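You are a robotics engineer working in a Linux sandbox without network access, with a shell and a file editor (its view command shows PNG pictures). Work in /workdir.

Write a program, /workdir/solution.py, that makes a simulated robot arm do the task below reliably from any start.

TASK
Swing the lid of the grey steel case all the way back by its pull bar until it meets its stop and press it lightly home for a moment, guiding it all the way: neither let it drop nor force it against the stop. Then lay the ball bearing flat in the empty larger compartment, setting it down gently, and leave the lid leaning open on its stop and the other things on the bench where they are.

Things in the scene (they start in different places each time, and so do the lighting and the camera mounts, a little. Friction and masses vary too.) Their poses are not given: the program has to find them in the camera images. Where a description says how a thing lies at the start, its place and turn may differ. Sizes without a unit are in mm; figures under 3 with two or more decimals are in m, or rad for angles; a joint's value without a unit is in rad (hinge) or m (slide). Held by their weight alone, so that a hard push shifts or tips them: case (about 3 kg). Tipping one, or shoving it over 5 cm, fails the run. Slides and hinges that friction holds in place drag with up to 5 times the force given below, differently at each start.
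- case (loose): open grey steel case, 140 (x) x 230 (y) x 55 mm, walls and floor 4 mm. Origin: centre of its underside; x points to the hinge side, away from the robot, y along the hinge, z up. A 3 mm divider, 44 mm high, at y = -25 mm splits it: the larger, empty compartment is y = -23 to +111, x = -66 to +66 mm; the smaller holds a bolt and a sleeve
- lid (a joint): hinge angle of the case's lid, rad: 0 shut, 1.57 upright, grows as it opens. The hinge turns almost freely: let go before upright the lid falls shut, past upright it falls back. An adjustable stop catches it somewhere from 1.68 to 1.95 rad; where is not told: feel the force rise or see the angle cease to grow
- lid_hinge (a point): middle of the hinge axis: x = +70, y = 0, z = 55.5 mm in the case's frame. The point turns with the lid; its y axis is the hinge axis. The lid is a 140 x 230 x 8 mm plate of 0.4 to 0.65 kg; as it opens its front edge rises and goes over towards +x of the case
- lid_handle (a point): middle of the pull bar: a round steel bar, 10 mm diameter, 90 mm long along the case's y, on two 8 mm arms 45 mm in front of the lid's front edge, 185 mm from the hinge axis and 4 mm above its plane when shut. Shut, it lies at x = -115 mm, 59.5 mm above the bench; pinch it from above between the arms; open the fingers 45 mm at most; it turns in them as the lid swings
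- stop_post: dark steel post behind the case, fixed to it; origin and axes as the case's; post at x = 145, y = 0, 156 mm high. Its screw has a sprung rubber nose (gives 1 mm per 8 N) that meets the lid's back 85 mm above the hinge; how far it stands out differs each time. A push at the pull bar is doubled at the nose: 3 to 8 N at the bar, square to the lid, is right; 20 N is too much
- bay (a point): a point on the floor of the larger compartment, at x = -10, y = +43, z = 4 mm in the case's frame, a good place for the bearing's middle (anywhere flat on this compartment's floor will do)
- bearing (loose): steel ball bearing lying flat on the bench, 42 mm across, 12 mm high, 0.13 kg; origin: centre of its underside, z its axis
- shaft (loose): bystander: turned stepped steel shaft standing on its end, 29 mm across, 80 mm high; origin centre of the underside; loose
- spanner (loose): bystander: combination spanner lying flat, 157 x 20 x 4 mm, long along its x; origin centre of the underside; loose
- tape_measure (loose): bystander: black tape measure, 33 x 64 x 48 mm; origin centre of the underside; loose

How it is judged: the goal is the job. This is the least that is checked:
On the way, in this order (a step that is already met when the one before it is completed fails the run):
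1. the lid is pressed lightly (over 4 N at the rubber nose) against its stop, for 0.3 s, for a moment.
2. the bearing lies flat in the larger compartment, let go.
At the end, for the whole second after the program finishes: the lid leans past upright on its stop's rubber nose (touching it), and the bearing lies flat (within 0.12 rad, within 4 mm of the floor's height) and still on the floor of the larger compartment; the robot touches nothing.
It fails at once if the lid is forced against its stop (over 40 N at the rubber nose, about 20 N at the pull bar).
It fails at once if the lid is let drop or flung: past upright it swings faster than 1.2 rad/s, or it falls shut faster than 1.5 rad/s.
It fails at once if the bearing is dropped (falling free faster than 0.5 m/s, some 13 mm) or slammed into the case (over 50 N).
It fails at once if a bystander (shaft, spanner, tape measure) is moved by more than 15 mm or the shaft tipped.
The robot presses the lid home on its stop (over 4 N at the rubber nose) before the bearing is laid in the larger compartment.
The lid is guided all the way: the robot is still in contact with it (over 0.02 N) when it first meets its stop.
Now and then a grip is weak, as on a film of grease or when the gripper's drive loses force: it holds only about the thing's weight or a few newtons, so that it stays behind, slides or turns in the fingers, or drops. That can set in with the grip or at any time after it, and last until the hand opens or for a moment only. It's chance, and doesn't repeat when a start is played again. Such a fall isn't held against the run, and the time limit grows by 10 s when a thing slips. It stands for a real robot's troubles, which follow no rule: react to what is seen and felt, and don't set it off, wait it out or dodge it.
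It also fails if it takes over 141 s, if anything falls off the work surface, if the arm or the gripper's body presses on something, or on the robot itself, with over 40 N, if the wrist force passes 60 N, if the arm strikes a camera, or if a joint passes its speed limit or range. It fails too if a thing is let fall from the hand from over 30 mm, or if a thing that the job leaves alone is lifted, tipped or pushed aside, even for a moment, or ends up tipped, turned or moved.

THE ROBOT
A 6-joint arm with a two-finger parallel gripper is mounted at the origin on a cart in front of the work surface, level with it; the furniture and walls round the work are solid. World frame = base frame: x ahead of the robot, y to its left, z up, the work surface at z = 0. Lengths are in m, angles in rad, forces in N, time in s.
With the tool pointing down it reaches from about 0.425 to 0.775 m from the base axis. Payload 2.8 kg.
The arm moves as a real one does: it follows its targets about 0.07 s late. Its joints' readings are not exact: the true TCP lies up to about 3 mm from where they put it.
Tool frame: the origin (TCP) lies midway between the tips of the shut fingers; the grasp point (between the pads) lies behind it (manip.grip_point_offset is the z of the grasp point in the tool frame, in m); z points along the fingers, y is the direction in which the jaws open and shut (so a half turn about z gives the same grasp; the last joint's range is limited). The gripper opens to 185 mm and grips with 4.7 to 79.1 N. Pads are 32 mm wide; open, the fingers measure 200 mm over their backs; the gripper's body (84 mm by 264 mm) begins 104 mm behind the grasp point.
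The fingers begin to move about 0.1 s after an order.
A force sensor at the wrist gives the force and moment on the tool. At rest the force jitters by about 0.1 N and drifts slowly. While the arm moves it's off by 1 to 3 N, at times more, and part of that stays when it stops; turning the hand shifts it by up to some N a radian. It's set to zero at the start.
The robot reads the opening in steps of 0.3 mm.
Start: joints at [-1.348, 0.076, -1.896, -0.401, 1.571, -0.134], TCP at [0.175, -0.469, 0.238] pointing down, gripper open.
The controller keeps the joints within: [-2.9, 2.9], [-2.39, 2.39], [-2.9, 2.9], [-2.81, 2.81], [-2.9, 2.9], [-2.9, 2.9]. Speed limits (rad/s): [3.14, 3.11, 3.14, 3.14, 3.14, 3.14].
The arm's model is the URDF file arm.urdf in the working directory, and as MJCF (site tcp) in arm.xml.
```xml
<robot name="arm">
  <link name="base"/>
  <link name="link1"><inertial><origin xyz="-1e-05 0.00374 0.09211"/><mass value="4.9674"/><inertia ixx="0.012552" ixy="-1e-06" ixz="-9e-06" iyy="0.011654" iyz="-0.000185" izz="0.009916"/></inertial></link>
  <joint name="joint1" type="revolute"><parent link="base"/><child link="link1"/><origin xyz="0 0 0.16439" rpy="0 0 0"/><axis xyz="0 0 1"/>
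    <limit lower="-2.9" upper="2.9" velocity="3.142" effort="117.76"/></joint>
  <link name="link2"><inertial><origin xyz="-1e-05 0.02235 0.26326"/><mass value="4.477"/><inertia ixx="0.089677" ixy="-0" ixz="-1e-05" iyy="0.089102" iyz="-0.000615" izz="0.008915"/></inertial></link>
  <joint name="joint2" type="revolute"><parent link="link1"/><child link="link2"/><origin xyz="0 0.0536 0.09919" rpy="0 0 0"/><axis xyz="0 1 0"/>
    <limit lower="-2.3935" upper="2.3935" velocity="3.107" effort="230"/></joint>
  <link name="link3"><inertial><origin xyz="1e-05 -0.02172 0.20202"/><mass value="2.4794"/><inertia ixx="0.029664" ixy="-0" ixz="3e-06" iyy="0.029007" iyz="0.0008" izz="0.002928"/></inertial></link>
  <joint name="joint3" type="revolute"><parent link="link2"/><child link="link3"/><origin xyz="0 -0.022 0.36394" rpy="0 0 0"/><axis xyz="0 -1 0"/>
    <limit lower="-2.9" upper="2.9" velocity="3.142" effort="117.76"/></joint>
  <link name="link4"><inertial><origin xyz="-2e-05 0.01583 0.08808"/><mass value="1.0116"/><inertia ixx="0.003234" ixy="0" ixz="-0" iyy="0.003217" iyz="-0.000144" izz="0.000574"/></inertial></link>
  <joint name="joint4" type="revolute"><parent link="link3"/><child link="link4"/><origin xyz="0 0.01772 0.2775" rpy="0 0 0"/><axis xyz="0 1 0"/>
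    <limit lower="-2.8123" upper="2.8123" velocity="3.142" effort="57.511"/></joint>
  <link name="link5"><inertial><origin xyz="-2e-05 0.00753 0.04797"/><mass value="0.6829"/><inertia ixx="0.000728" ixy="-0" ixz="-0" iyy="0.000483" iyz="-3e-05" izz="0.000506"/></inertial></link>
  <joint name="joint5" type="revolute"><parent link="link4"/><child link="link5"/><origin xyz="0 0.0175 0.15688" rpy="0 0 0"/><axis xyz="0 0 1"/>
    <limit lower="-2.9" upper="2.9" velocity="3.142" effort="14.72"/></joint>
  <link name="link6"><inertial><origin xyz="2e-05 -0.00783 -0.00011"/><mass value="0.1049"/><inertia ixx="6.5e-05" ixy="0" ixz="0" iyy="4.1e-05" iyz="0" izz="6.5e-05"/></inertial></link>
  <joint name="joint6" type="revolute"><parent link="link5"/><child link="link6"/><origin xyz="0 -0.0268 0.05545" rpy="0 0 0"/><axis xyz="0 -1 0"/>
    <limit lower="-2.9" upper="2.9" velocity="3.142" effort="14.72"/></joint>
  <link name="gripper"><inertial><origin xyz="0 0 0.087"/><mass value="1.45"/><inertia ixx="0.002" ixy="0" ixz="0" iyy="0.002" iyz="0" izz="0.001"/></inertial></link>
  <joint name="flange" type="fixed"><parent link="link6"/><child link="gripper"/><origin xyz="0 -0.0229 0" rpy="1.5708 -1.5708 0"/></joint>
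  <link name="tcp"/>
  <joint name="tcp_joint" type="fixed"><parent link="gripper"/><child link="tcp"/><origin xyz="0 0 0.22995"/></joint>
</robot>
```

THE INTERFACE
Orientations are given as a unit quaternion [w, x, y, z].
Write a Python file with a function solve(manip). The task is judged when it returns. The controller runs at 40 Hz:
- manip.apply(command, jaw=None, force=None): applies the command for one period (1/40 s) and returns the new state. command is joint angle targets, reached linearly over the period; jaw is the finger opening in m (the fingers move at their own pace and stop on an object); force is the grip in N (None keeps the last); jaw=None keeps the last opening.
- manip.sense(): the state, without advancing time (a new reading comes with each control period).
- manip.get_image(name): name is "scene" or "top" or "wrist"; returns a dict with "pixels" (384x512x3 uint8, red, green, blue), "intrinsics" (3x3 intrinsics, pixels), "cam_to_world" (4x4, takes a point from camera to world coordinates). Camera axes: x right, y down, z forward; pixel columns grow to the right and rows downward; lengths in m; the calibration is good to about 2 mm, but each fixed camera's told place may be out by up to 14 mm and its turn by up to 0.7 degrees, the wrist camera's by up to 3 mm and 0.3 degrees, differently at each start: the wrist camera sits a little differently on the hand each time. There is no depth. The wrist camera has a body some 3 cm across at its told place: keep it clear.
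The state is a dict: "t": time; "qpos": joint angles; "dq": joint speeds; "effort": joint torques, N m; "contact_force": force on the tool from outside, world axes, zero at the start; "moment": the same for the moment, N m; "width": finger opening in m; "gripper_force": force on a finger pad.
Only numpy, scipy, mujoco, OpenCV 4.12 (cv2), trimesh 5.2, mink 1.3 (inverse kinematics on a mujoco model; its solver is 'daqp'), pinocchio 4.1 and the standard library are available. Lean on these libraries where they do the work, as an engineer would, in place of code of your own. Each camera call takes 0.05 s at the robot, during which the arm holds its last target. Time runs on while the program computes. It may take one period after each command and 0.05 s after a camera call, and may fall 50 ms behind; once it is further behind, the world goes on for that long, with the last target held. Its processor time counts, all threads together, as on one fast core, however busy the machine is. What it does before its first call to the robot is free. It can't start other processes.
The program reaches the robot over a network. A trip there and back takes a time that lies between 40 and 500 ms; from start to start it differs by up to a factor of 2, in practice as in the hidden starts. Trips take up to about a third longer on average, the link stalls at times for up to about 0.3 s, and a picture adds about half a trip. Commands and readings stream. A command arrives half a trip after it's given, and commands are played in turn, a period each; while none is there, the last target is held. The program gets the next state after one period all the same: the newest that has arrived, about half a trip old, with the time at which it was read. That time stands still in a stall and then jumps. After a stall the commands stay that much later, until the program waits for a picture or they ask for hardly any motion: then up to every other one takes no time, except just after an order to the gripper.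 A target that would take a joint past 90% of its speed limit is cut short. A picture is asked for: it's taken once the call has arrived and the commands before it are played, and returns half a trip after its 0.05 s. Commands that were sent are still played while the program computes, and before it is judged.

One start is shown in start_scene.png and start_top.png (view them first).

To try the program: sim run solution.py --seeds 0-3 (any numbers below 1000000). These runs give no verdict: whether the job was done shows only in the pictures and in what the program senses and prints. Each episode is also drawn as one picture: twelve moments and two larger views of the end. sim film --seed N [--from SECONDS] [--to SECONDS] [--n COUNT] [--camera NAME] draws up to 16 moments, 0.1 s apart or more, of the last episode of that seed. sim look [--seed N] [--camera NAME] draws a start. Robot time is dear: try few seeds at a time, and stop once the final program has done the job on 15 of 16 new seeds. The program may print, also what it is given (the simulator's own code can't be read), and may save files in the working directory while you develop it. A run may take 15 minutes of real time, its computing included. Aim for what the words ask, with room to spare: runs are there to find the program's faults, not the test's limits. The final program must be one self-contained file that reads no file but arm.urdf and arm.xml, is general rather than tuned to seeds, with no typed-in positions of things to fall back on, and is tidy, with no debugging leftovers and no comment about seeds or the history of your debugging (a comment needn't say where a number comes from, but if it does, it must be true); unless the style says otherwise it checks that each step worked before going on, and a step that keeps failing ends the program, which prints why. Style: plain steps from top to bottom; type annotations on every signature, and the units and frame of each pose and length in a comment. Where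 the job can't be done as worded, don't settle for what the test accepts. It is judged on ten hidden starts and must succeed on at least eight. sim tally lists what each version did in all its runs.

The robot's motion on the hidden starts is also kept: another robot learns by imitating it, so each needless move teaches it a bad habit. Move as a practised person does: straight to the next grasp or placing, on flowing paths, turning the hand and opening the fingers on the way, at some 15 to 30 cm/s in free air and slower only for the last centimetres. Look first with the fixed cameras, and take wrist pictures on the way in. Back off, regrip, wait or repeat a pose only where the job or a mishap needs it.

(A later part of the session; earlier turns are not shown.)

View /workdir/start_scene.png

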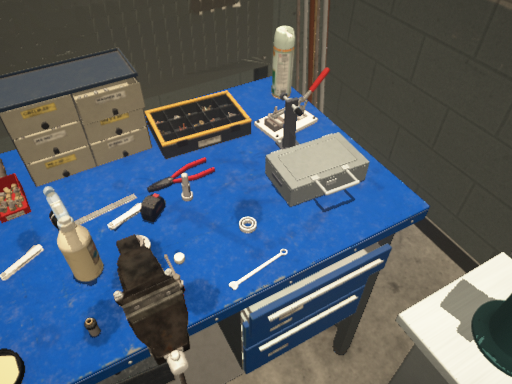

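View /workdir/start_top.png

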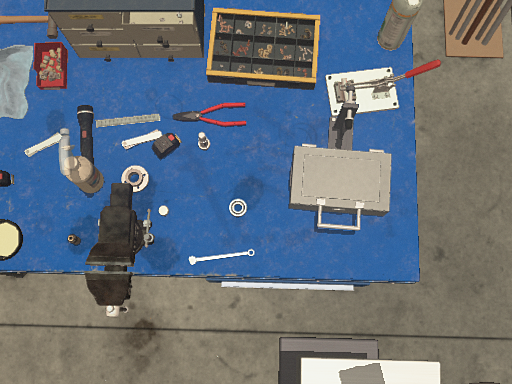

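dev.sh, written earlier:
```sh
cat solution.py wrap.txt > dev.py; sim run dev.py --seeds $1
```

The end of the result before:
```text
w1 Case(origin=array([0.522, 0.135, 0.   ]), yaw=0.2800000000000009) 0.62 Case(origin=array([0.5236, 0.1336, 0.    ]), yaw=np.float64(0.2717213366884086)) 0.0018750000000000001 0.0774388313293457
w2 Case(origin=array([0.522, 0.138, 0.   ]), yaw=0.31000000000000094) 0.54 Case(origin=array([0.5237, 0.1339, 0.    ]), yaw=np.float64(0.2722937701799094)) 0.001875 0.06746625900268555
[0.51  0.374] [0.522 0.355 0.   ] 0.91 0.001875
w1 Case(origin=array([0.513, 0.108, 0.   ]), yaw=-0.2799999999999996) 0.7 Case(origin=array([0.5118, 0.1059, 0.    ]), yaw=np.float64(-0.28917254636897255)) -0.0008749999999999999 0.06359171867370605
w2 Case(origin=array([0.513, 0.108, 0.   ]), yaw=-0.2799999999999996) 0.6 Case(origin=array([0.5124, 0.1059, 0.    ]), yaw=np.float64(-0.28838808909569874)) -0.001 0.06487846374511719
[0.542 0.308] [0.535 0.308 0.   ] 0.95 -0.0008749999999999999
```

```bash
cd /workdir; cat > plot.py <<'E'
import sys,pickle,numpy as np,cv2,mujoco
m=mujoco.MjModel.from_xml_path('arm.xml');d=mujoco.MjData(m)
def fk(q): d.qpos[:]=q;mujoco.mj_kinematics(m,d);return d.site_xpos[0].copy()
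def load(f): return pickle.load(open(f,'rb'))
def phase(n):
    k=[x for x in n if x not in('step','go_to','follow','move','hold_until','solve','<lambda>')];return '/'.join(k[:2][::-1])
if __name__=='__main__':
    np.set_printoptions(precision=1,suppress=True,linewidth=200,floatmode='fixed')
    log,pics=load(sys.argv[1]);st=int(sys.argv[2]);pat=sys.argv[3].split(',') if len(sys.argv)>3 else ['']
    for i,(q,j,s,n) in enumerate(log):
        if i%st==0 and any(p in phase(n) for p in pat): print(i,'%.2f'%s['t'],fk(q)*1e3,fk(s['qpos'])*1e3,s['contact_force'],'%.1f %.1f'%(s['width']*1e3,s['gripper_force']),phase(n)[:28])
E
sh dev.sh 0; python plot.py $(ls -t data/r*|head -1) 4
```

```text
seed 0: ran (26.47 s, 0.05 s of it while the program computed)
  peaks (forces smoothed over 0.04 s; joint_speed as a share of its limit): {'wrist_N': 21.49, 'joint_speed': 0.65}
  printed:
    pressed home with 6.2 N; the stop is at 1.910 rad
    None
    data/r16637_1565.pkl
seed 0 drawn, picture: /workdir/pics/film_7_0.png
1 run
0 0.33 [ 174.7 -467.9  237.7] [ 174.6 -468.0  237.7] [-0.0  0.1 -0.1] 184.7 0.0 open_lid/measure_case
4 0.42 [ 176.8 -466.3  237.7] [ 174.6 -468.2  237.9] [-0.2 -0.1  0.2] 184.7 0.0 open_lid/measure_case
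8 0.53 [ 183.7 -461.1  237.7] [ 174.6 -468.4  238.1] [-0.1 -0.1 -0.2] 184.7 0.0 open_lid/measure_case
12 0.63 [ 196.5 -451.0  237.7] [ 174.6 -468.4  238.2] [-0.1  0.0 -0.2] 184.7 0.0 open_lid/measure_case
16 0.73 [ 213.9 -436.4  237.5] [ 175.4 -468.4  238.4] [-1.0 -0.6 -0.5] 176.9 0.0 open_lid/measure_case
20 0.82 [ 232.5 -419.6  237.0] [ 179.6 -465.7  238.6] [-2.1 -1.3  0.4] 161.1 0.0 open_lid/measure_case
24 0.92 [ 250.3 -402.0  236.3] [ 189.0 -457.8  238.1] [-1.7 -1.5 -1.7] 144.3 0.0 open_lid/measure_case
28 1.02 [ 267.4 -383.8  235.4] [ 204.7 -444.7  237.8] [ 0.5 -0.1 -0.3] 125.4 0.0 open_lid/measure_case
32 1.13 [ 283.6 -364.8  234.3] [ 226.6 -425.7  237.7] [ 0.1  0.8 -0.4] 103.3 0.0 open_lid/measure_case
36 1.23 [ 298.9 -345.2  232.9] [ 245.0 -408.1  237.2] [-0.7  0.6 -0.2] 84.7 0.0 open_lid/measure_case
40 1.33 [ 313.3 -324.9  231.2] [ 262.4 -390.1  236.4] [-1.3  1.6 -0.6] 65.8 0.0 open_lid/measure_case
44 1.43 [ 326.8 -304.0  229.4] [ 277.7 -372.8  235.4] [-0.8 -1.7 -0.7] 47.1 0.0 open_lid/measure_case
48 1.53 [ 339.2 -282.6  227.3] [ 293.3 -353.5  234.1] [-2.5  0.7 -0.8] 37.3 0.0 open_lid/measure_case
52 1.63 [ 350.7 -260.6  225.0] [ 308.1 -333.4  232.6] [-1.2 -0.3  1.5] 36.3 0.0 open_lid/measure_case
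56 1.73 [ 361.2 -238.1  222.4] [ 322.0 -312.8  230.8] [-0.4  0.7  0.0] 36.0 0.0 open_lid/measure_case
60 1.83 [ 370.6 -215.1  219.6] [ 334.9 -291.5  228.9] [-1.9 -0.2  0.1] 36.0 0.0 open_lid/measure_case
64 1.93 [ 379.0 -191.8  216.6] [ 345.8 -271.5  226.8] [-0.4 -0.2  0.1] 36.0 0.0 open_lid/measure_case
68 2.03 [ 386.4 -168.0  213.5] [ 357.6 -247.4  224.2] [-0.6 -0.3  0.3] 36.0 0.0 open_lid/measure_case
72 2.13 [ 392.9 -144.0  210.1] [ 367.5 -224.6  221.5] [-3.2 -0.9  0.9] 36.0 0.0 open_lid/measure_case
76 2.23 [ 398.4 -119.7  206.5] [ 376.3 -201.3  218.6] [-2.6 -0.7  0.6] 36.0 0.0 open_lid/measure_case
80 2.33 [402.9 -95.1 202.8] [ 383.6 -179.7  215.8] [-2.3  0.1  0.9] 36.0 0.0 open_lid/measure_case
84 2.43 [406.5 -70.3 198.9] [ 391.0 -153.8  212.2] [-1.8 -1.3 -1.6] 36.0 0.0 open_lid/measure_case
88 2.52 [409.2 -45.4 194.9] [ 396.4 -131.5  209.1] [-4.4 -2.5 -0.1] 36.0 0.0 open_lid/measure_case
92 2.63 [411.1 -20.3 190.7] [ 401.8 -105.0  205.1] [-2.6 -2.6 -0.3] 36.0 0.0 open_lid/measure_case
96 2.73 [412.2   4.9 186.4] [405.8 -80.3 202.0] [-1.4 -1.2 -2.3] 36.0 0.0 open_lid/measure_case
100 2.82 [412.4  30.1 182.0] [408.7 -59.6 199.9] [-2.4 -1.9 -0.0] 36.0 0.0 open_lid/measure_case
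104 2.93 [412.0  55.4 177.5] [411.5 -30.4 195.6] [-2.4 -1.9  0.3] 36.0 0.0 open_lid/measure_case
108 3.03 [410.8  80.4 172.9] [412.9  -5.2 191.3] [-1.8 -4.1  2.5] 36.0 0.0 open_lid/measure_case
112 3.13 [409.4 101.2 169.0] [413.5  20.0 186.9] [-2.7 -3.1 -0.0] 36.0 0.0 open_lid/measure_case
116 3.23 [408.1 115.0 166.4] [413.4  43.3 182.8] [-2.6 -5.1  0.4] 36.0 0.0 open_lid/measure_case
120 3.33 [407.5 121.1 165.3] [412.4  70.7 177.8] [-1.6 -4.3 -1.1] 36.0 0.0 open_lid/measure_case
124 3.42 [407.4 122.6 165.0] [411.0  92.2 173.7] [-3.3 -2.7  0.8] 36.0 0.0 open_lid/measure_case
128 3.99 [407.2 123.0 163.5] [407.4 122.8 165.5] [-2.3 -3.4 -0.0] 36.0 0.0 open_lid/take_bar
132 4.08 [406.5 124.9 155.8] [407.3 122.8 165.2] [-2.3 -3.7 -0.0] 36.0 0.0 open_lid/take_bar
136 4.18 [405.1 128.4 140.3] [407.3 122.8 165.1] [-2.2 -3.7 -0.1] 36.0 0.0 open_lid/take_bar
140 4.29 [403.4 132.6 117.0] [407.8 122.9 164.8] [-2.4 -3.6  0.4] 36.0 0.0 open_lid/take_bar
144 4.38 [402.1 136.1  90.4] [408.5 123.5 161.4] [-3.2 -3.4  1.1] 36.0 0.0 open_lid/take_bar
148 4.48 [401.4 137.9  69.3] [408.1 126.2 149.9] [-2.1 -3.3  0.6] 36.0 0.0 open_lid/take_bar
152 4.59 [401.1 138.5  55.6] [406.5 130.6 128.0] [-0.6 -3.4 -0.1] 36.0 0.0 open_lid/take_bar
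156 4.69 [401.1 138.7  46.1] [404.4 134.3 103.0] [-2.8 -5.2  1.3] 36.0 0.0 open_lid/take_bar
160 4.78 [401.1 138.7  41.8] [401.7 136.3  78.9] [-2.9 -4.4 -1.5] 36.0 0.0 open_lid/take_bar
164 4.89 [401.1 138.7  41.5] [399.5 137.1  58.2] [-2.1 -4.0 -0.7] 36.0 0.0 take_bar/grip
168 4.99 [401.1 138.7  41.5] [400.0 137.5  47.9] [-1.2 -3.7 -0.2] 36.0 0.0 take_bar/grip
172 5.08 [401.1 138.7  41.5] [399.9 137.5  41.5] [-2.1 -3.9 -1.6] 36.0 0.0 take_bar/grip
176 5.19 [401.1 138.7  41.5] [400.2 137.7  40.0] [-2.2 -4.4  0.6] 36.0 0.0 take_bar/grip
180 5.29 [401.1 138.7  41.5] [400.2 138.1  40.1] [-2.3 -3.9  0.1] 28.5 0.0 take_bar/grip
184 5.38 [401.1 138.7  41.5] [400.2 138.3  40.3] [-2.3 -3.7  0.0] 12.7 0.0 take_bar/grip
188 5.49 [401.1 138.7  42.3] [400.6 138.3  40.8] [-5.9 -5.2 -1.8] 9.6 12.0 open_lid/swing_lid
192 5.59 [401.3 138.6  47.8] [400.7 138.4  41.0] [-6.8 -4.9 -2.0] 9.6 12.0 open_lid/swing_lid
196 5.68 [402.1 138.4  57.8] [400.8 138.5  41.2] [-6.8 -4.7 -1.9] 9.6 12.0 open_lid/swing_lid
200 5.78 [403.9 137.9  70.4] [400.9 138.5  41.5] [-6.5 -4.3 -1.9] 9.6 12.0 open_lid/swing_lid
204 5.89 [407.3 136.8  86.2] [399.8 138.3  44.0] [ 3.2 -5.5 -3.2] 9.6 12.0 open_lid/swing_lid
208 5.99 [412.7 135.2 103.6] [399.3 138.1  51.7] [ 3.3 -6.1 -3.1] 9.6 12.0 open_lid/swing_lid
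212 6.09 [419.9 133.1 120.5] [400.4 138.3  63.5] [ 2.1 -6.1 -4.0] 9.6 12.0 open_lid/swing_lid
216 6.18 [428.6 130.5 136.6] [402.4 138.3  76.6] [ 1.2 -6.6 -3.2] 9.6 12.0 open_lid/swing_lid
220 6.28 [438.8 127.5 151.7] [406.8 137.2  93.6] [-0.9 -7.2 -3.7] 9.6 12.1 open_lid/swing_lid
224 6.38 [450.5 124.0 165.7] [413.6 135.5 111.4] [ 0.9 -7.5 -4.2] 9.3 12.2 open_lid/swing_lid
228 6.49 [463.4 120.2 178.3] [422.5 133.1 129.5] [ 0.7 -6.3 -6.9] 9.1 12.3 open_lid/swing_lid
232 6.58 [477.4 116.0 189.6] [430.4 130.8 142.3] [ 0.8 -6.8 -6.2] 9.1 12.3 open_lid/swing_lid
236 6.69 [492.5 111.5 199.4] [442.9 127.0 158.8] [ 4.1 -5.9 -6.5] 8.8 12.2 open_lid/swing_lid
240 6.78 [508.4 106.8 207.5] [452.9 124.0 169.7] [  3.5  -6.7 -11.2] 8.8 12.3 open_lid/swing_lid
244 6.89 [524.9 101.9 213.9] [468.9 119.6 185.6] [-0.5 -5.7 -5.5] 8.8 12.3 open_lid/swing_lid
248 6.99 [540.4  97.3 218.3] [483.4 115.4 196.0] [ 0.9 -5.3 -8.5] 8.8 12.5 open_lid/swing_lid
252 7.09 [553.3  93.5 220.7] [498.5 110.8 204.2] [  0.2  -4.1 -10.2] 9.1 12.7 open_lid/swing_lid
256 7.19 [563.7  90.4 221.9] [514.5 106.1 210.8] [ -0.3  -4.0 -11.2] 9.1 12.7 open_lid/swing_lid
260 7.29 [572.2  87.9 222.4] [530.7 101.4 215.7] [ -1.5  -5.5 -12.7] 9.1 12.8 open_lid/swing_lid
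264 7.38 [579.0  85.9 222.5] [543.8  97.6 218.6] [ -2.1  -5.1 -10.1] 9.3 12.4 open_lid/swing_lid
268 7.49 [584.0  84.4 222.4] [556.3  93.9 220.4] [-2.6 -5.1 -9.2] 9.6 12.0 open_lid/swing_lid
272 7.58 [587.6  83.3 222.3] [564.8  91.4 221.1] [ -2.2  -5.6 -11.0] 9.6 12.0 open_lid/swing_lid
276 7.69 [589.9  82.6 222.2] [573.3  88.9 221.4] [ -3.5  -3.1 -12.4] 9.6 12.0 open_lid/swing_lid
280 7.79 [590.8  82.3 222.1] [580.0  86.8 221.3] [ -2.8  -1.4 -13.7] 9.6 12.0 open_lid/swing_lid
284 7.88 [591.7  82.1 222.0] [584.4  85.4 221.1] [ -2.8  -0.9 -14.4] 9.6 12.0 open_lid/press_home
288 7.99 [593.1  81.7 221.9] [587.9  83.8 220.9] [ -4.1  -2.2 -16.9] 9.6 12.0 open_lid/press_home
292 8.08 [594.5  81.3 221.8] [589.4  83.0 220.8] [ -3.7  -1.8 -17.9] 9.6 12.0 open_lid/press_home
296 8.19 [595.9  80.8 221.6] [590.2  82.4 220.8] [ -4.5  -2.1 -19.4] 9.6 12.0 open_lid/press_home
300 8.29 [597.3  80.4 221.5] [591.5  81.9 220.8] [ -3.9  -2.9 -21.1] 9.6 12.0 open_lid/press_home
304 8.39 [598.6  80.0 221.3] [593.3  81.4 220.9] [ -4.3  -3.3 -20.8] 9.6 12.0 open_lid/press_home
308 8.49 [598.9  80.0 221.3] [595.0  81.0 221.1] [ -4.0  -3.1 -21.2] 9.6 12.0 open_lid/press_home
312 8.59 [599.5  79.8 221.2] [596.6  80.6 221.2] [ -3.6  -3.3 -21.8] 9.6 12.0 open_lid/press_home
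316 8.68 [600.9  79.3 221.0] [598.0  80.2 221.3] [ -3.6  -3.6 -21.5] 9.6 12.0 open_lid/press_home
320 8.78 [602.4  78.9 220.8] [599.0  80.0 221.3] [ -3.2  -3.2 -21.0] 9.6 12.0 open_lid/press_home
324 8.89 [602.5  78.9 220.8] [599.1  80.0 221.2] [ -4.5  -3.7 -20.7] 9.6 12.0 open_lid/press_home
328 8.99 [602.7  78.8 220.8] [600.2  79.7 221.2] [ -4.5  -3.7 -20.3] 9.6 12.0 open_lid/press_home
332 9.09 [604.1  78.4 220.6] [601.9  79.3 221.1] [ -4.8  -3.6 -19.7] 9.6 12.0 open_lid/press_home
336 9.18 [605.5  78.0 220.4] [602.9  79.0 221.0] [ -3.6  -3.3 -19.2] 9.6 12.0 open_lid/press_home
340 9.29 [606.2  77.8 220.3] [602.9  79.0 221.0] [ -4.2  -3.3 -19.2] 9.6 12.0 open_lid/press_home
344 9.39 [606.3  77.8 220.2] [603.7  78.7 220.9] [ -4.9  -3.0 -18.8] 9.6 12.0 open_lid/press_home
348 9.45 [607.2  77.5 220.1] [604.5  78.5 220.9] [ -4.6  -3.1 -18.2] 9.6 12.0 open_lid/press_home
352 9.58 [608.2  77.2 219.9] [606.3  78.0 220.7] [ -4.1  -3.2 -17.3] 9.6 12.0 open_lid/press_home
356 9.68 [609.4  76.8 219.7] [606.6  77.9 220.6] [ -4.3  -2.9 -16.8] 9.6 12.0 open_lid/press_home
360 9.79 [609.6  76.8 219.7] [606.8  77.8 220.6] [ -4.9  -2.9 -16.1] 9.6 12.0 open_lid/press_home
364 9.88 [610.3  76.6 219.5] [607.7  77.5 220.5] [ -4.4  -2.8 -15.5] 9.6 12.0 open_lid/press_home
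368 9.98 [611.3  76.3 219.3] [609.1  77.1 220.4] [ -4.7  -2.3 -14.8] 9.6 12.0 open_lid/press_home
372 10.09 [612.7  75.9 219.1] [610.1  76.8 220.2] [ -4.0  -2.2 -13.6] 9.6 12.0 open_lid/press_home
376 10.19 [613.1  75.7 219.0] [610.4  76.7 220.2] [ -4.3  -1.6 -13.1] 9.6 12.0 open_lid/press_home
380 10.28 [613.7  75.6 218.9] [611.3  76.5 220.0] [ -4.4  -2.3 -12.2] 9.6 12.0 open_lid/press_home
384 10.39 [615.0  75.2 218.6] [612.8  76.0 219.8] [ -3.9  -1.9 -11.3] 9.6 12.0 open_lid/press_home
388 10.49 [616.3  74.8 218.3] [613.7  75.7 219.7] [ -3.5  -1.9 -10.4] 9.6 12.0 open_lid/press_home
392 10.59 [616.7  74.7 218.2] [613.9  75.7 219.6] [-3.8 -1.5 -9.2] 9.6 12.0 open_lid/press_home
396 10.69 [617.1  74.5 218.1] [614.9  75.4 219.5] [-3.2 -1.9 -8.4] 9.6 12.0 open_lid/press_home
400 10.79 [618.4  74.2 217.8] [616.4  75.0 219.2] [-4.1 -2.2 -7.3] 9.6 12.0 open_lid/press_home
404 10.89 [619.7  73.8 217.5] [617.4  74.7 219.0] [-3.0 -1.7 -5.9] 9.6 12.0 open_lid/press_home
408 10.98 [620.3  73.6 217.3] [617.4  74.6 219.0] [-3.3 -1.5 -5.1] 9.6 12.0 open_lid/press_home
412 11.08 [620.5  73.5 217.3] [618.2  74.4 218.9] [-3.2 -1.8 -5.1] 9.6 12.0 open_lid/press_home
416 11.19 [621.4  73.3 217.0] [619.8  74.0 218.6] [-3.3 -1.4 -3.5] 9.6 12.0 open_lid/press_home
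420 11.28 [622.7  72.9 216.7] [620.9  73.6 218.3] [-2.8 -1.7 -1.9] 9.6 12.0 open_lid/press_home
424 11.39 [623.5  72.6 216.5] [621.1  73.6 218.3] [-2.8 -1.7 -1.2] 9.6 12.0 open_lid/press_home
428 11.49 [623.7  72.6 216.4] [621.5  73.4 218.2] [-2.7 -1.4 -0.7] 9.6 12.0 open_lid/press_home
432 11.58 [624.5  72.3 216.2] [622.7  73.1 217.9] [-2.3 -1.4  1.0] 9.6 12.0 open_lid/press_home
436 11.68 [625.8  72.0 215.8] [624.0  72.7 217.5] [-1.2 -1.9  2.8] 9.6 12.0 open_lid/press_home
440 11.78 [626.9  71.6 215.5] [624.4  72.6 217.4] [-1.0 -1.6  3.5] 9.6 12.0 open_lid/press_home
444 11.89 [627.0  71.6 215.5] [624.8  72.5 217.3] [-0.8 -1.9  4.0] 9.6 12.0 open_lid/press_home
448 11.99 [628.0  71.3 215.2] [625.9  72.1 216.9] [-0.5 -1.6  5.1] 9.6 12.0 open_lid/press_home
452 12.08 [629.3  70.9 214.8] [627.3  71.7 216.6] [-0.1 -1.5  5.4] 9.6 12.0 open_lid/press_home
456 12.19 [630.5  70.6 214.4] [627.9  71.5 216.4] [-0.4 -1.5  5.6] 9.6 12.0 open_lid/press_home
460 12.29 [630.6  70.5 214.4] [628.3  71.4 216.3] [-0.7 -1.3  5.4] 9.6 12.0 open_lid/press_home
464 12.38 [631.4  70.3 214.1] [629.4  71.1 215.9] [-0.7 -1.2  5.1] 9.6 12.0 open_lid/press_home
468 12.49 [632.5  70.0 213.7] [630.9  70.7 215.5] [-0.2 -1.0  5.6] 9.6 12.0 open_lid/press_home
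472 12.57 [633.7  69.6 213.3] [631.4  70.5 215.3] [ 0.1 -1.2  5.8] 9.6 12.0 open_lid/press_home
476 12.68 [634.0  69.5 213.2] [631.7  70.4 215.2] [-0.4 -1.5  5.7] 9.6 12.0 open_lid/press_home
480 12.79 [634.8  69.3 213.0] [632.8  70.1 214.9] [-0.3 -1.1  5.4] 9.6 12.0 open_lid/press_home
484 12.88 [635.9  69.0 212.6] [634.0  69.8 214.5] [-0.2 -1.3  5.6] 9.6 12.0 open_lid/press_home
488 12.99 [637.2  68.6 212.1] [634.9  69.5 214.2] [ 0.1 -1.7  5.8] 9.6 12.0 open_lid/press_home
492 13.08 [637.5  68.5 212.0] [635.2  69.4 214.1] [-0.0 -1.5  5.3] 9.6 12.0 open_lid/press_home
496 13.18 [638.1  68.3 211.8] [636.1  69.2 213.8] [-0.1 -1.3  5.7] 9.6 12.0 open_lid/press_home
500 13.29 [639.1  68.0 211.4] [637.4  68.8 213.3] [ 0.1 -1.7  4.8] 9.6 12.0 open_lid/press_home
504 13.39 [640.4  67.6 210.9] [638.4  68.5 213.0] [ 0.3 -1.6  5.8] 9.6 12.0 open_lid/press_home
508 13.49 [640.8  67.5 210.7] [638.7  68.4 212.8] [-0.8 -1.2  5.1] 9.6 12.0 open_lid/press_home
512 13.59 [641.3  67.4 210.5] [639.6  68.1 212.6] [ 0.0 -1.5  5.1] 9.6 12.0 open_lid/press_home
516 13.68 [642.5  67.0 210.1] [640.7  67.8 212.1] [ 0.2 -1.5  5.3] 9.6 12.0 open_lid/press_home
520 13.78 [643.7  66.6 209.5] [641.7  67.5 211.7] [ 0.4 -1.5  5.9] 9.6 12.0 open_lid/press_home
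524 13.89 [644.1  66.5 209.4] [641.9  67.4 211.6] [-0.5 -1.4  5.0] 9.6 12.0 open_lid/press_home
528 13.99 [643.9  66.6 209.5] [642.8  67.2 211.3] [-1.9 -1.2  7.0] 9.6 12.0 open_lid/press_home
532 14.09 [644.0  66.6 209.4] [644.0  66.8 210.9] [-4.1 -1.2  8.6] 9.6 12.0 open_lid/press_home
536 14.18 [643.9  66.6 209.5] [644.8  66.6 210.6] [-5.2 -1.3  9.4] 9.6 12.0 open_lid/press_home
540 14.28 [643.9  66.6 209.5] [644.8  66.6 210.5] [-5.3 -1.4  9.2] 9.6 12.0 open_lid/press_home
544 14.39 [643.9  66.6 209.5] [644.8  66.6 210.5] [-5.3 -1.3  9.2] 9.6 12.0 open_lid/press_home
548 14.48 [643.9  66.6 209.5] [644.8  66.6 210.5] [-5.2 -1.4  9.2] 9.6 12.0 open_lid/press_home
552 14.57 [643.9  66.6 209.5] [644.8  66.6 210.5] [-5.2 -1.4  9.3] 9.6 12.0 open_lid/press_home
556 14.69 [643.6  66.7 209.6] [644.8  66.6 210.5] [-5.2 -1.4  9.2] 9.6 12.0 open_lid/press_home
560 14.79 [642.7  67.0 210.0] [644.8  66.6 210.5] [-5.2 -1.4  9.2] 9.6 12.0 open_lid/press_home
564 14.89 [641.7  67.3 210.4] [644.8  66.6 210.5] [-5.3 -1.4  9.4] 9.6 12.0 open_lid/press_home
568 14.98 [641.4  67.3 210.5] [644.8  66.6 210.5] [-5.3 -1.4  9.2] 9.6 12.0 open_lid/press_home
572 15.09 [641.4  67.3 210.5] [644.8  66.6 210.5] [-5.2 -1.4  9.3] 9.6 12.0 open_lid/release
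576 15.19 [641.4  67.3 210.5] [644.6  66.6 210.6] [-4.4 -0.2  6.7] 9.6 12.0 open_lid/release
580 15.29 [641.4  67.3 210.5] [644.1  66.7 210.8] [-3.3  1.6  6.0] 9.6 12.0 open_lid/release
584 15.39 [641.4  67.3 210.5] [644.1  66.7 210.8] [-3.1  1.0  6.2] 9.6 12.0 open_lid/release
588 15.49 [641.4  67.3 210.5] [644.0  66.5 210.6] [-3.8 -3.2  2.2] 10.4 1.1 open_lid/release
592 15.57 [641.4  67.3 210.8] [643.1  66.3 209.5] [-2.1 -4.1  0.3] 14.0 0.0 <module>/main
596 15.69 [641.3  67.5 215.0] [642.0  66.3 209.0] [-1.8 -3.7 -0.4] 23.3 0.0 <module>/main
600 15.79 [640.4  69.7 226.7] [641.7  66.3 209.7] [-1.6 -3.4 -0.1] 29.0 0.0 <module>/main
604 15.89 [636.2  79.5 243.4] [641.6  66.3 210.3] [-1.9 -3.6 -0.4] 29.8 0.0 <module>/main
608 15.99 [627.4 100.1 256.7] [639.8  66.3 210.2] [-2.3 -3.5 -0.6] 37.6 0.0 <module>/main
612 16.07 [616.8 124.8 263.2] [637.5  66.3 214.1] [-1.6 -4.6 -1.9] 51.8 0.0 <module>/main
616 16.18 [606.0 150.2 265.4] [636.3  70.4 230.6] [-1.5 -6.0  0.1] 59.1 0.0 <module>/main
620 16.28 [595.2 175.7 263.9] [631.5  85.1 248.7] [-0.8 -6.6  0.8] 59.8 0.0 <module>/main
624 16.38 [584.8 200.0 255.8] [622.7 108.8 261.0] [-3.9 -5.6 -0.4] 60.1 0.0 <module>/main
628 16.48 [575.4 222.1 241.9] [613.7 135.0 268.0] [-1.2 -3.8  0.1] 60.1 0.0 <module>/main
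632 16.59 [567.1 241.4 223.7] [600.5 162.8 267.2] [-3.7 -3.5 -0.6] 60.1 0.0 <module>/main
636 16.69 [560.0 258.2 202.6] [593.3 178.6 264.0] [-2.4 -5.4  0.9] 60.1 0.0 <module>/main
640 16.79 [553.7 272.8 179.7] [585.5 199.4 256.9] [-1.4 -3.8  0.5] 60.1 0.0 <module>/main
644 16.89 [548.3 285.6 155.5] [575.9 221.9 245.0] [-0.2 -4.0  1.6] 60.1 0.0 <module>/main
648 16.99 [543.7 296.3 132.1] [567.7 241.4 227.1] [-1.7 -4.1  0.7] 60.1 0.0 <module>/main
652 17.08 [540.6 303.6 114.3] [561.1 256.8 207.3] [-1.5 -5.0  2.3] 60.1 0.0 <module>/main
656 17.19 [538.9 307.5 104.0] [554.5 272.5 182.0] [-1.4 -4.7  0.1] 60.1 0.0 <module>/main
660 17.27 [538.4 308.8 100.4] [550.1 283.2 161.7] [-1.2 -4.3  0.6] 60.1 0.0 <module>/main
664 17.89 [538.3 308.9  99.8] [539.5 308.4 102.1] [-1.7 -3.6  0.3] 60.1 0.0 main/take_bearing
668 18.00 [537.9 308.8  95.5] [539.1 308.6 101.3] [-2.0 -3.7 -0.0] 60.1 0.0 main/take_bearing
672 18.09 [537.0 308.5  83.6] [538.6 308.5 100.5] [-1.8 -4.1  0.2] 60.1 0.0 main/take_bearing
676 18.18 [536.1 308.2  63.7] [538.5 308.6 100.2] [-1.6 -4.2 -0.0] 60.1 0.0 main/take_bearing
680 18.30 [535.6 308.1  41.4] [539.0 309.0  98.6] [-0.9 -4.2  1.4] 60.1 0.0 main/take_bearing
684 18.39 [535.4 308.0  25.7] [538.9 309.0  91.2] [-1.3 -3.5  2.6] 60.1 0.0 main/take_bearing
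688 18.49 [535.3 308.0  17.2] [538.0 308.7  74.7] [-1.9 -4.1  1.2] 60.1 0.0 main/take_bearing
692 18.60 [535.3 308.0  11.2] [536.2 308.0  49.1] [-3.3 -2.6 -0.6] 60.1 0.0 main/take_bearing
696 18.70 [535.3 308.0   5.8] [534.1 307.1  28.0] [-1.2 -4.6 -1.8] 60.1 0.0 main/take_bearing
700 18.80 [535.3 308.0   4.0] [533.6 307.0  16.7] [-1.9 -3.0 -0.6] 60.1 0.0 main/take_bearing
704 18.90 [535.3 308.0   4.0] [535.1 307.7  12.4] [-1.2 -4.0  0.2] 60.1 0.0 take_bearing/grip
708 19.00 [535.3 308.0   4.0] [535.9 308.1   8.1] [-1.7 -4.8 -0.1] 60.1 0.0 take_bearing/grip
712 19.10 [535.3 308.0   4.0] [535.1 307.8   4.0] [-1.7 -4.3 -0.6] 60.1 0.0 take_bearing/grip
716 19.19 [535.3 308.0   4.0] [535.1 307.9   3.6] [-1.7 -3.8  0.4] 60.1 0.0 take_bearing/grip
720 19.29 [535.3 308.0   4.0] [535.2 307.9   3.7] [-1.7 -4.0  0.1] 48.4 0.0 take_bearing/grip
724 19.40 [535.3 308.0   4.5] [535.2 307.9   3.7] [-1.8 -4.1  0.1] 40.9 12.0 main/lay_bearing
728 19.50 [535.3 307.9   8.7] [535.2 307.9   3.7] [-1.8 -3.9  0.2] 40.9 12.0 main/lay_bearing
732 19.59 [535.2 307.8  20.5] [535.2 307.9   3.7] [-1.7 -3.9  0.1] 40.9 12.0 main/lay_bearing
736 19.70 [534.9 307.2  40.1] [535.1 307.9   3.7] [-1.7 -3.9  0.0] 40.9 12.0 main/lay_bearing
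740 19.79 [533.9 305.3  64.4] [535.0 307.8   4.5] [-1.5 -3.7 -2.1] 40.9 12.0 main/lay_bearing
744 19.89 [532.0 301.9  85.3] [533.0 306.9  11.0] [-2.7 -4.8 -3.4] 40.9 12.0 main/lay_bearing
748 20.00 [529.6 297.4  99.2] [531.0 306.0  28.1] [-1.8 -4.3 -3.3] 40.9 12.0 main/lay_bearing
752 20.08 [527.0 292.5 106.8] [530.5 305.8  46.2] [-1.4 -4.3 -4.4] 40.9 12.0 main/lay_bearing
756 20.20 [524.2 287.4 109.8] [529.3 304.9  75.0] [-2.5 -4.1  0.5] 40.9 12.0 main/lay_bearing
760 20.29 [521.4 282.0 110.0] [528.2 302.3  92.6] [-2.6 -3.1  0.6] 40.9 12.0 main/lay_bearing
764 20.40 [518.5 275.1 109.8] [527.9 298.3 106.3] [-2.1 -2.5  0.7] 40.9 12.0 main/lay_bearing
768 20.50 [515.5 265.7 109.4] [525.9 293.5 111.5] [-4.0 -3.3 -1.0] 40.9 12.0 main/lay_bearing
772 20.60 [512.2 252.7 108.6] [521.4 287.5 110.8] [-1.3 -2.4 -1.7] 40.9 12.0 main/lay_bearing
776 20.69 [508.7 233.4 107.2] [517.9 281.6 109.4] [-1.2 -1.2 -2.9] 40.9 12.0 main/lay_bearing
780 20.80 [505.6 207.1 104.9] [514.7 272.8 109.0] [-3.3 -1.7 -0.9] 40.9 12.0 main/lay_bearing
784 20.90 [503.1 181.3  95.1] [511.7 261.6 108.5] [-2.4 -0.3 -2.8] 40.9 12.0 main/lay_bearing
788 21.00 [501.5 164.6  73.4] [508.5 245.5 107.5] [-3.5 -0.0 -1.3] 40.9 12.0 main/lay_bearing
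792 21.09 [500.9 157.4  50.9] [505.5 224.2 105.8] [-0.6  0.4 -1.4] 40.9 12.0 main/lay_bearing
796 21.19 [500.6 155.1  35.2] [503.8 197.2 102.3] [-1.4 -1.4  1.7] 40.9 12.0 main/lay_bearing
800 21.29 [500.6 154.4  27.1] [504.1 175.1  90.5] [-2.1 -0.7  1.3] 40.9 12.0 main/lay_bearing
804 21.40 [500.6 154.2  22.8] [501.9 162.0  64.3] [-2.0 -0.0 -2.3] 40.9 12.0 main/lay_bearing
808 21.49 [500.5 154.1  18.8] [499.6 158.0  43.6] [-3.2 -1.1 -3.5] 40.9 12.0 main/lay_bearing
812 21.60 [500.5 154.0  15.0] [498.9 157.0  29.9] [-1.9 -0.0 -2.6] 40.9 12.0 main/lay_bearing
816 21.70 [500.5 154.0  12.6] [500.0 156.8  25.4] [-2.4 -0.5 -1.4] 40.9 12.0 main/lay_bearing
820 21.80 [500.5 154.0  11.8] [501.2 156.2  22.5] [-1.8  0.0 -0.7] 40.9 12.0 main/lay_bearing
824 21.90 [500.5 154.0  11.2] [501.1 155.4  18.0] [-2.1 -0.4 -0.7] 40.9 12.0 main/lay_bearing
828 22.00 [500.5 154.0  10.6] [500.5 154.7  13.8] [-2.4 -0.0 -1.1] 40.9 12.0 main/lay_bearing
832 22.10 [500.5 154.0  10.0] [500.3 154.3  11.9] [-2.1 -0.6 -1.1] 40.9 12.0 main/lay_bearing
836 22.20 [500.5 154.0  10.0] [500.7 154.2  11.8] [-2.0 -0.3 -1.2] 40.9 12.0 main/lay_bearing
840 22.30 [500.5 154.0  10.0] [500.9 154.2  11.4] [-2.0 -0.1 -1.2] 40.9 12.0 main/lay_bearing
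844 22.40 [500.5 154.0   9.4] [500.9 154.2  10.7] [-1.9 -0.0 -1.0] 40.9 12.0 main/lay_bearing
848 22.50 [500.5 154.0   8.8] [500.4 154.1   9.9] [-2.2 -0.3 -1.2] 40.9 12.0 main/lay_bearing
852 22.59 [500.5 154.0   8.4] [500.4 154.1   9.9] [-2.0 -0.3 -1.0] 40.9 12.0 main/lay_bearing
856 22.70 [500.5 154.0   8.4] [500.6 154.1   9.8] [-2.0 -0.2 -1.0] 40.9 12.0 main/lay_bearing
860 22.80 [500.5 154.0   7.9] [500.6 154.1   9.1] [-1.9 -0.2 -1.4] 40.9 12.0 main/lay_bearing
864 22.90 [500.5 154.0   7.3] [500.6 154.1   8.4] [-1.9  0.0 -1.2] 40.9 12.0 main/lay_bearing
868 23.00 [500.5 154.0   6.8] [500.5 154.1   8.3] [-2.0 -0.3 -1.1] 40.9 12.0 main/lay_bearing
872 23.09 [500.5 154.0   6.8] [500.8 154.2   8.4] [-2.0 -0.4 -0.9] 40.9 12.0 main/lay_bearing
876 23.20 [500.5 154.0   6.5] [500.6 154.1   7.7] [-2.5 -0.1 -1.1] 40.9 12.0 main/lay_bearing
880 23.28 [500.5 154.0   6.3] [500.9 154.2   7.4] [-3.5 -0.7  5.0] 40.9 12.0 lay_bearing/release
884 23.40 [500.5 154.0   6.3] [501.1 154.2   7.4] [-3.6 -0.6  6.5] 40.9 12.0 lay_bearing/release
888 23.50 [500.5 154.0   6.3] [501.2 154.2   7.4] [-3.6 -0.4  6.2] 40.9 12.0 lay_bearing/release
892 23.60 [500.5 154.0   6.3] [501.4 154.3   7.4] [-4.0 -0.8  9.0] 40.9 12.0 lay_bearing/release
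896 23.69 [500.5 154.0   6.3] [501.4 154.3   7.4] [-4.1 -0.9  8.8] 40.9 12.0 lay_bearing/release
900 23.80 [500.5 154.0   6.3] [501.1 154.2   6.8] [-1.5 -0.3  0.3] 43.8 0.0 lay_bearing/release
904 23.90 [500.5 154.0   7.8] [501.0 154.2   6.6] [-1.9 -0.4  0.0] 49.5 0.0 <module>/main
908 24.00 [500.5 154.0  15.8] [501.0 154.2   6.6] [-2.1 -0.5 -0.0] 55.2 0.0 <module>/main
912 24.10 [500.5 154.0  31.8] [501.0 154.2   6.6] [-1.9 -0.5 -0.1] 55.9 0.0 <module>/main
916 24.18 [500.5 154.0  54.4] [500.9 154.1   6.5] [-1.4 -0.4  1.0] 55.9 0.0 <module>/main
920 24.30 [500.5 154.0  74.0] [497.5 153.5   8.2] [-1.6 -0.4 -2.1] 55.9 0.0 <module>/main
924 24.39 [500.5 154.0  85.8] [495.3 153.1  18.4] [-3.2 -0.1 -0.9] 55.9 0.0 <module>/main
928 24.49 [500.5 154.0  89.8] [494.3 152.9  36.4] [-3.1 -1.6 -1.7] 55.9 0.0 <module>/main
```

View /workdir/pics/film_7_0.png

```bash
cd /workdir; cat > pv.py <<'E'
import sys,pickle,numpy as np,cv2
rows=[]
for f in sys.argv[1:]:
    log,pics=pickle.load(open(f,'rb'));I=[p[2]['pixels'][...,::-1] for p in pics]
    while len(I)%4:I.append(I[0]*0)
    rows+=[np.hstack(I[i:i+4]) for i in range(0,len(I),4)]
cv2.imwrite('m.png',np.vstack(rows))
E
python pv.py $(ls -t data/r*|head -1)
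```

View /workdir/m.png

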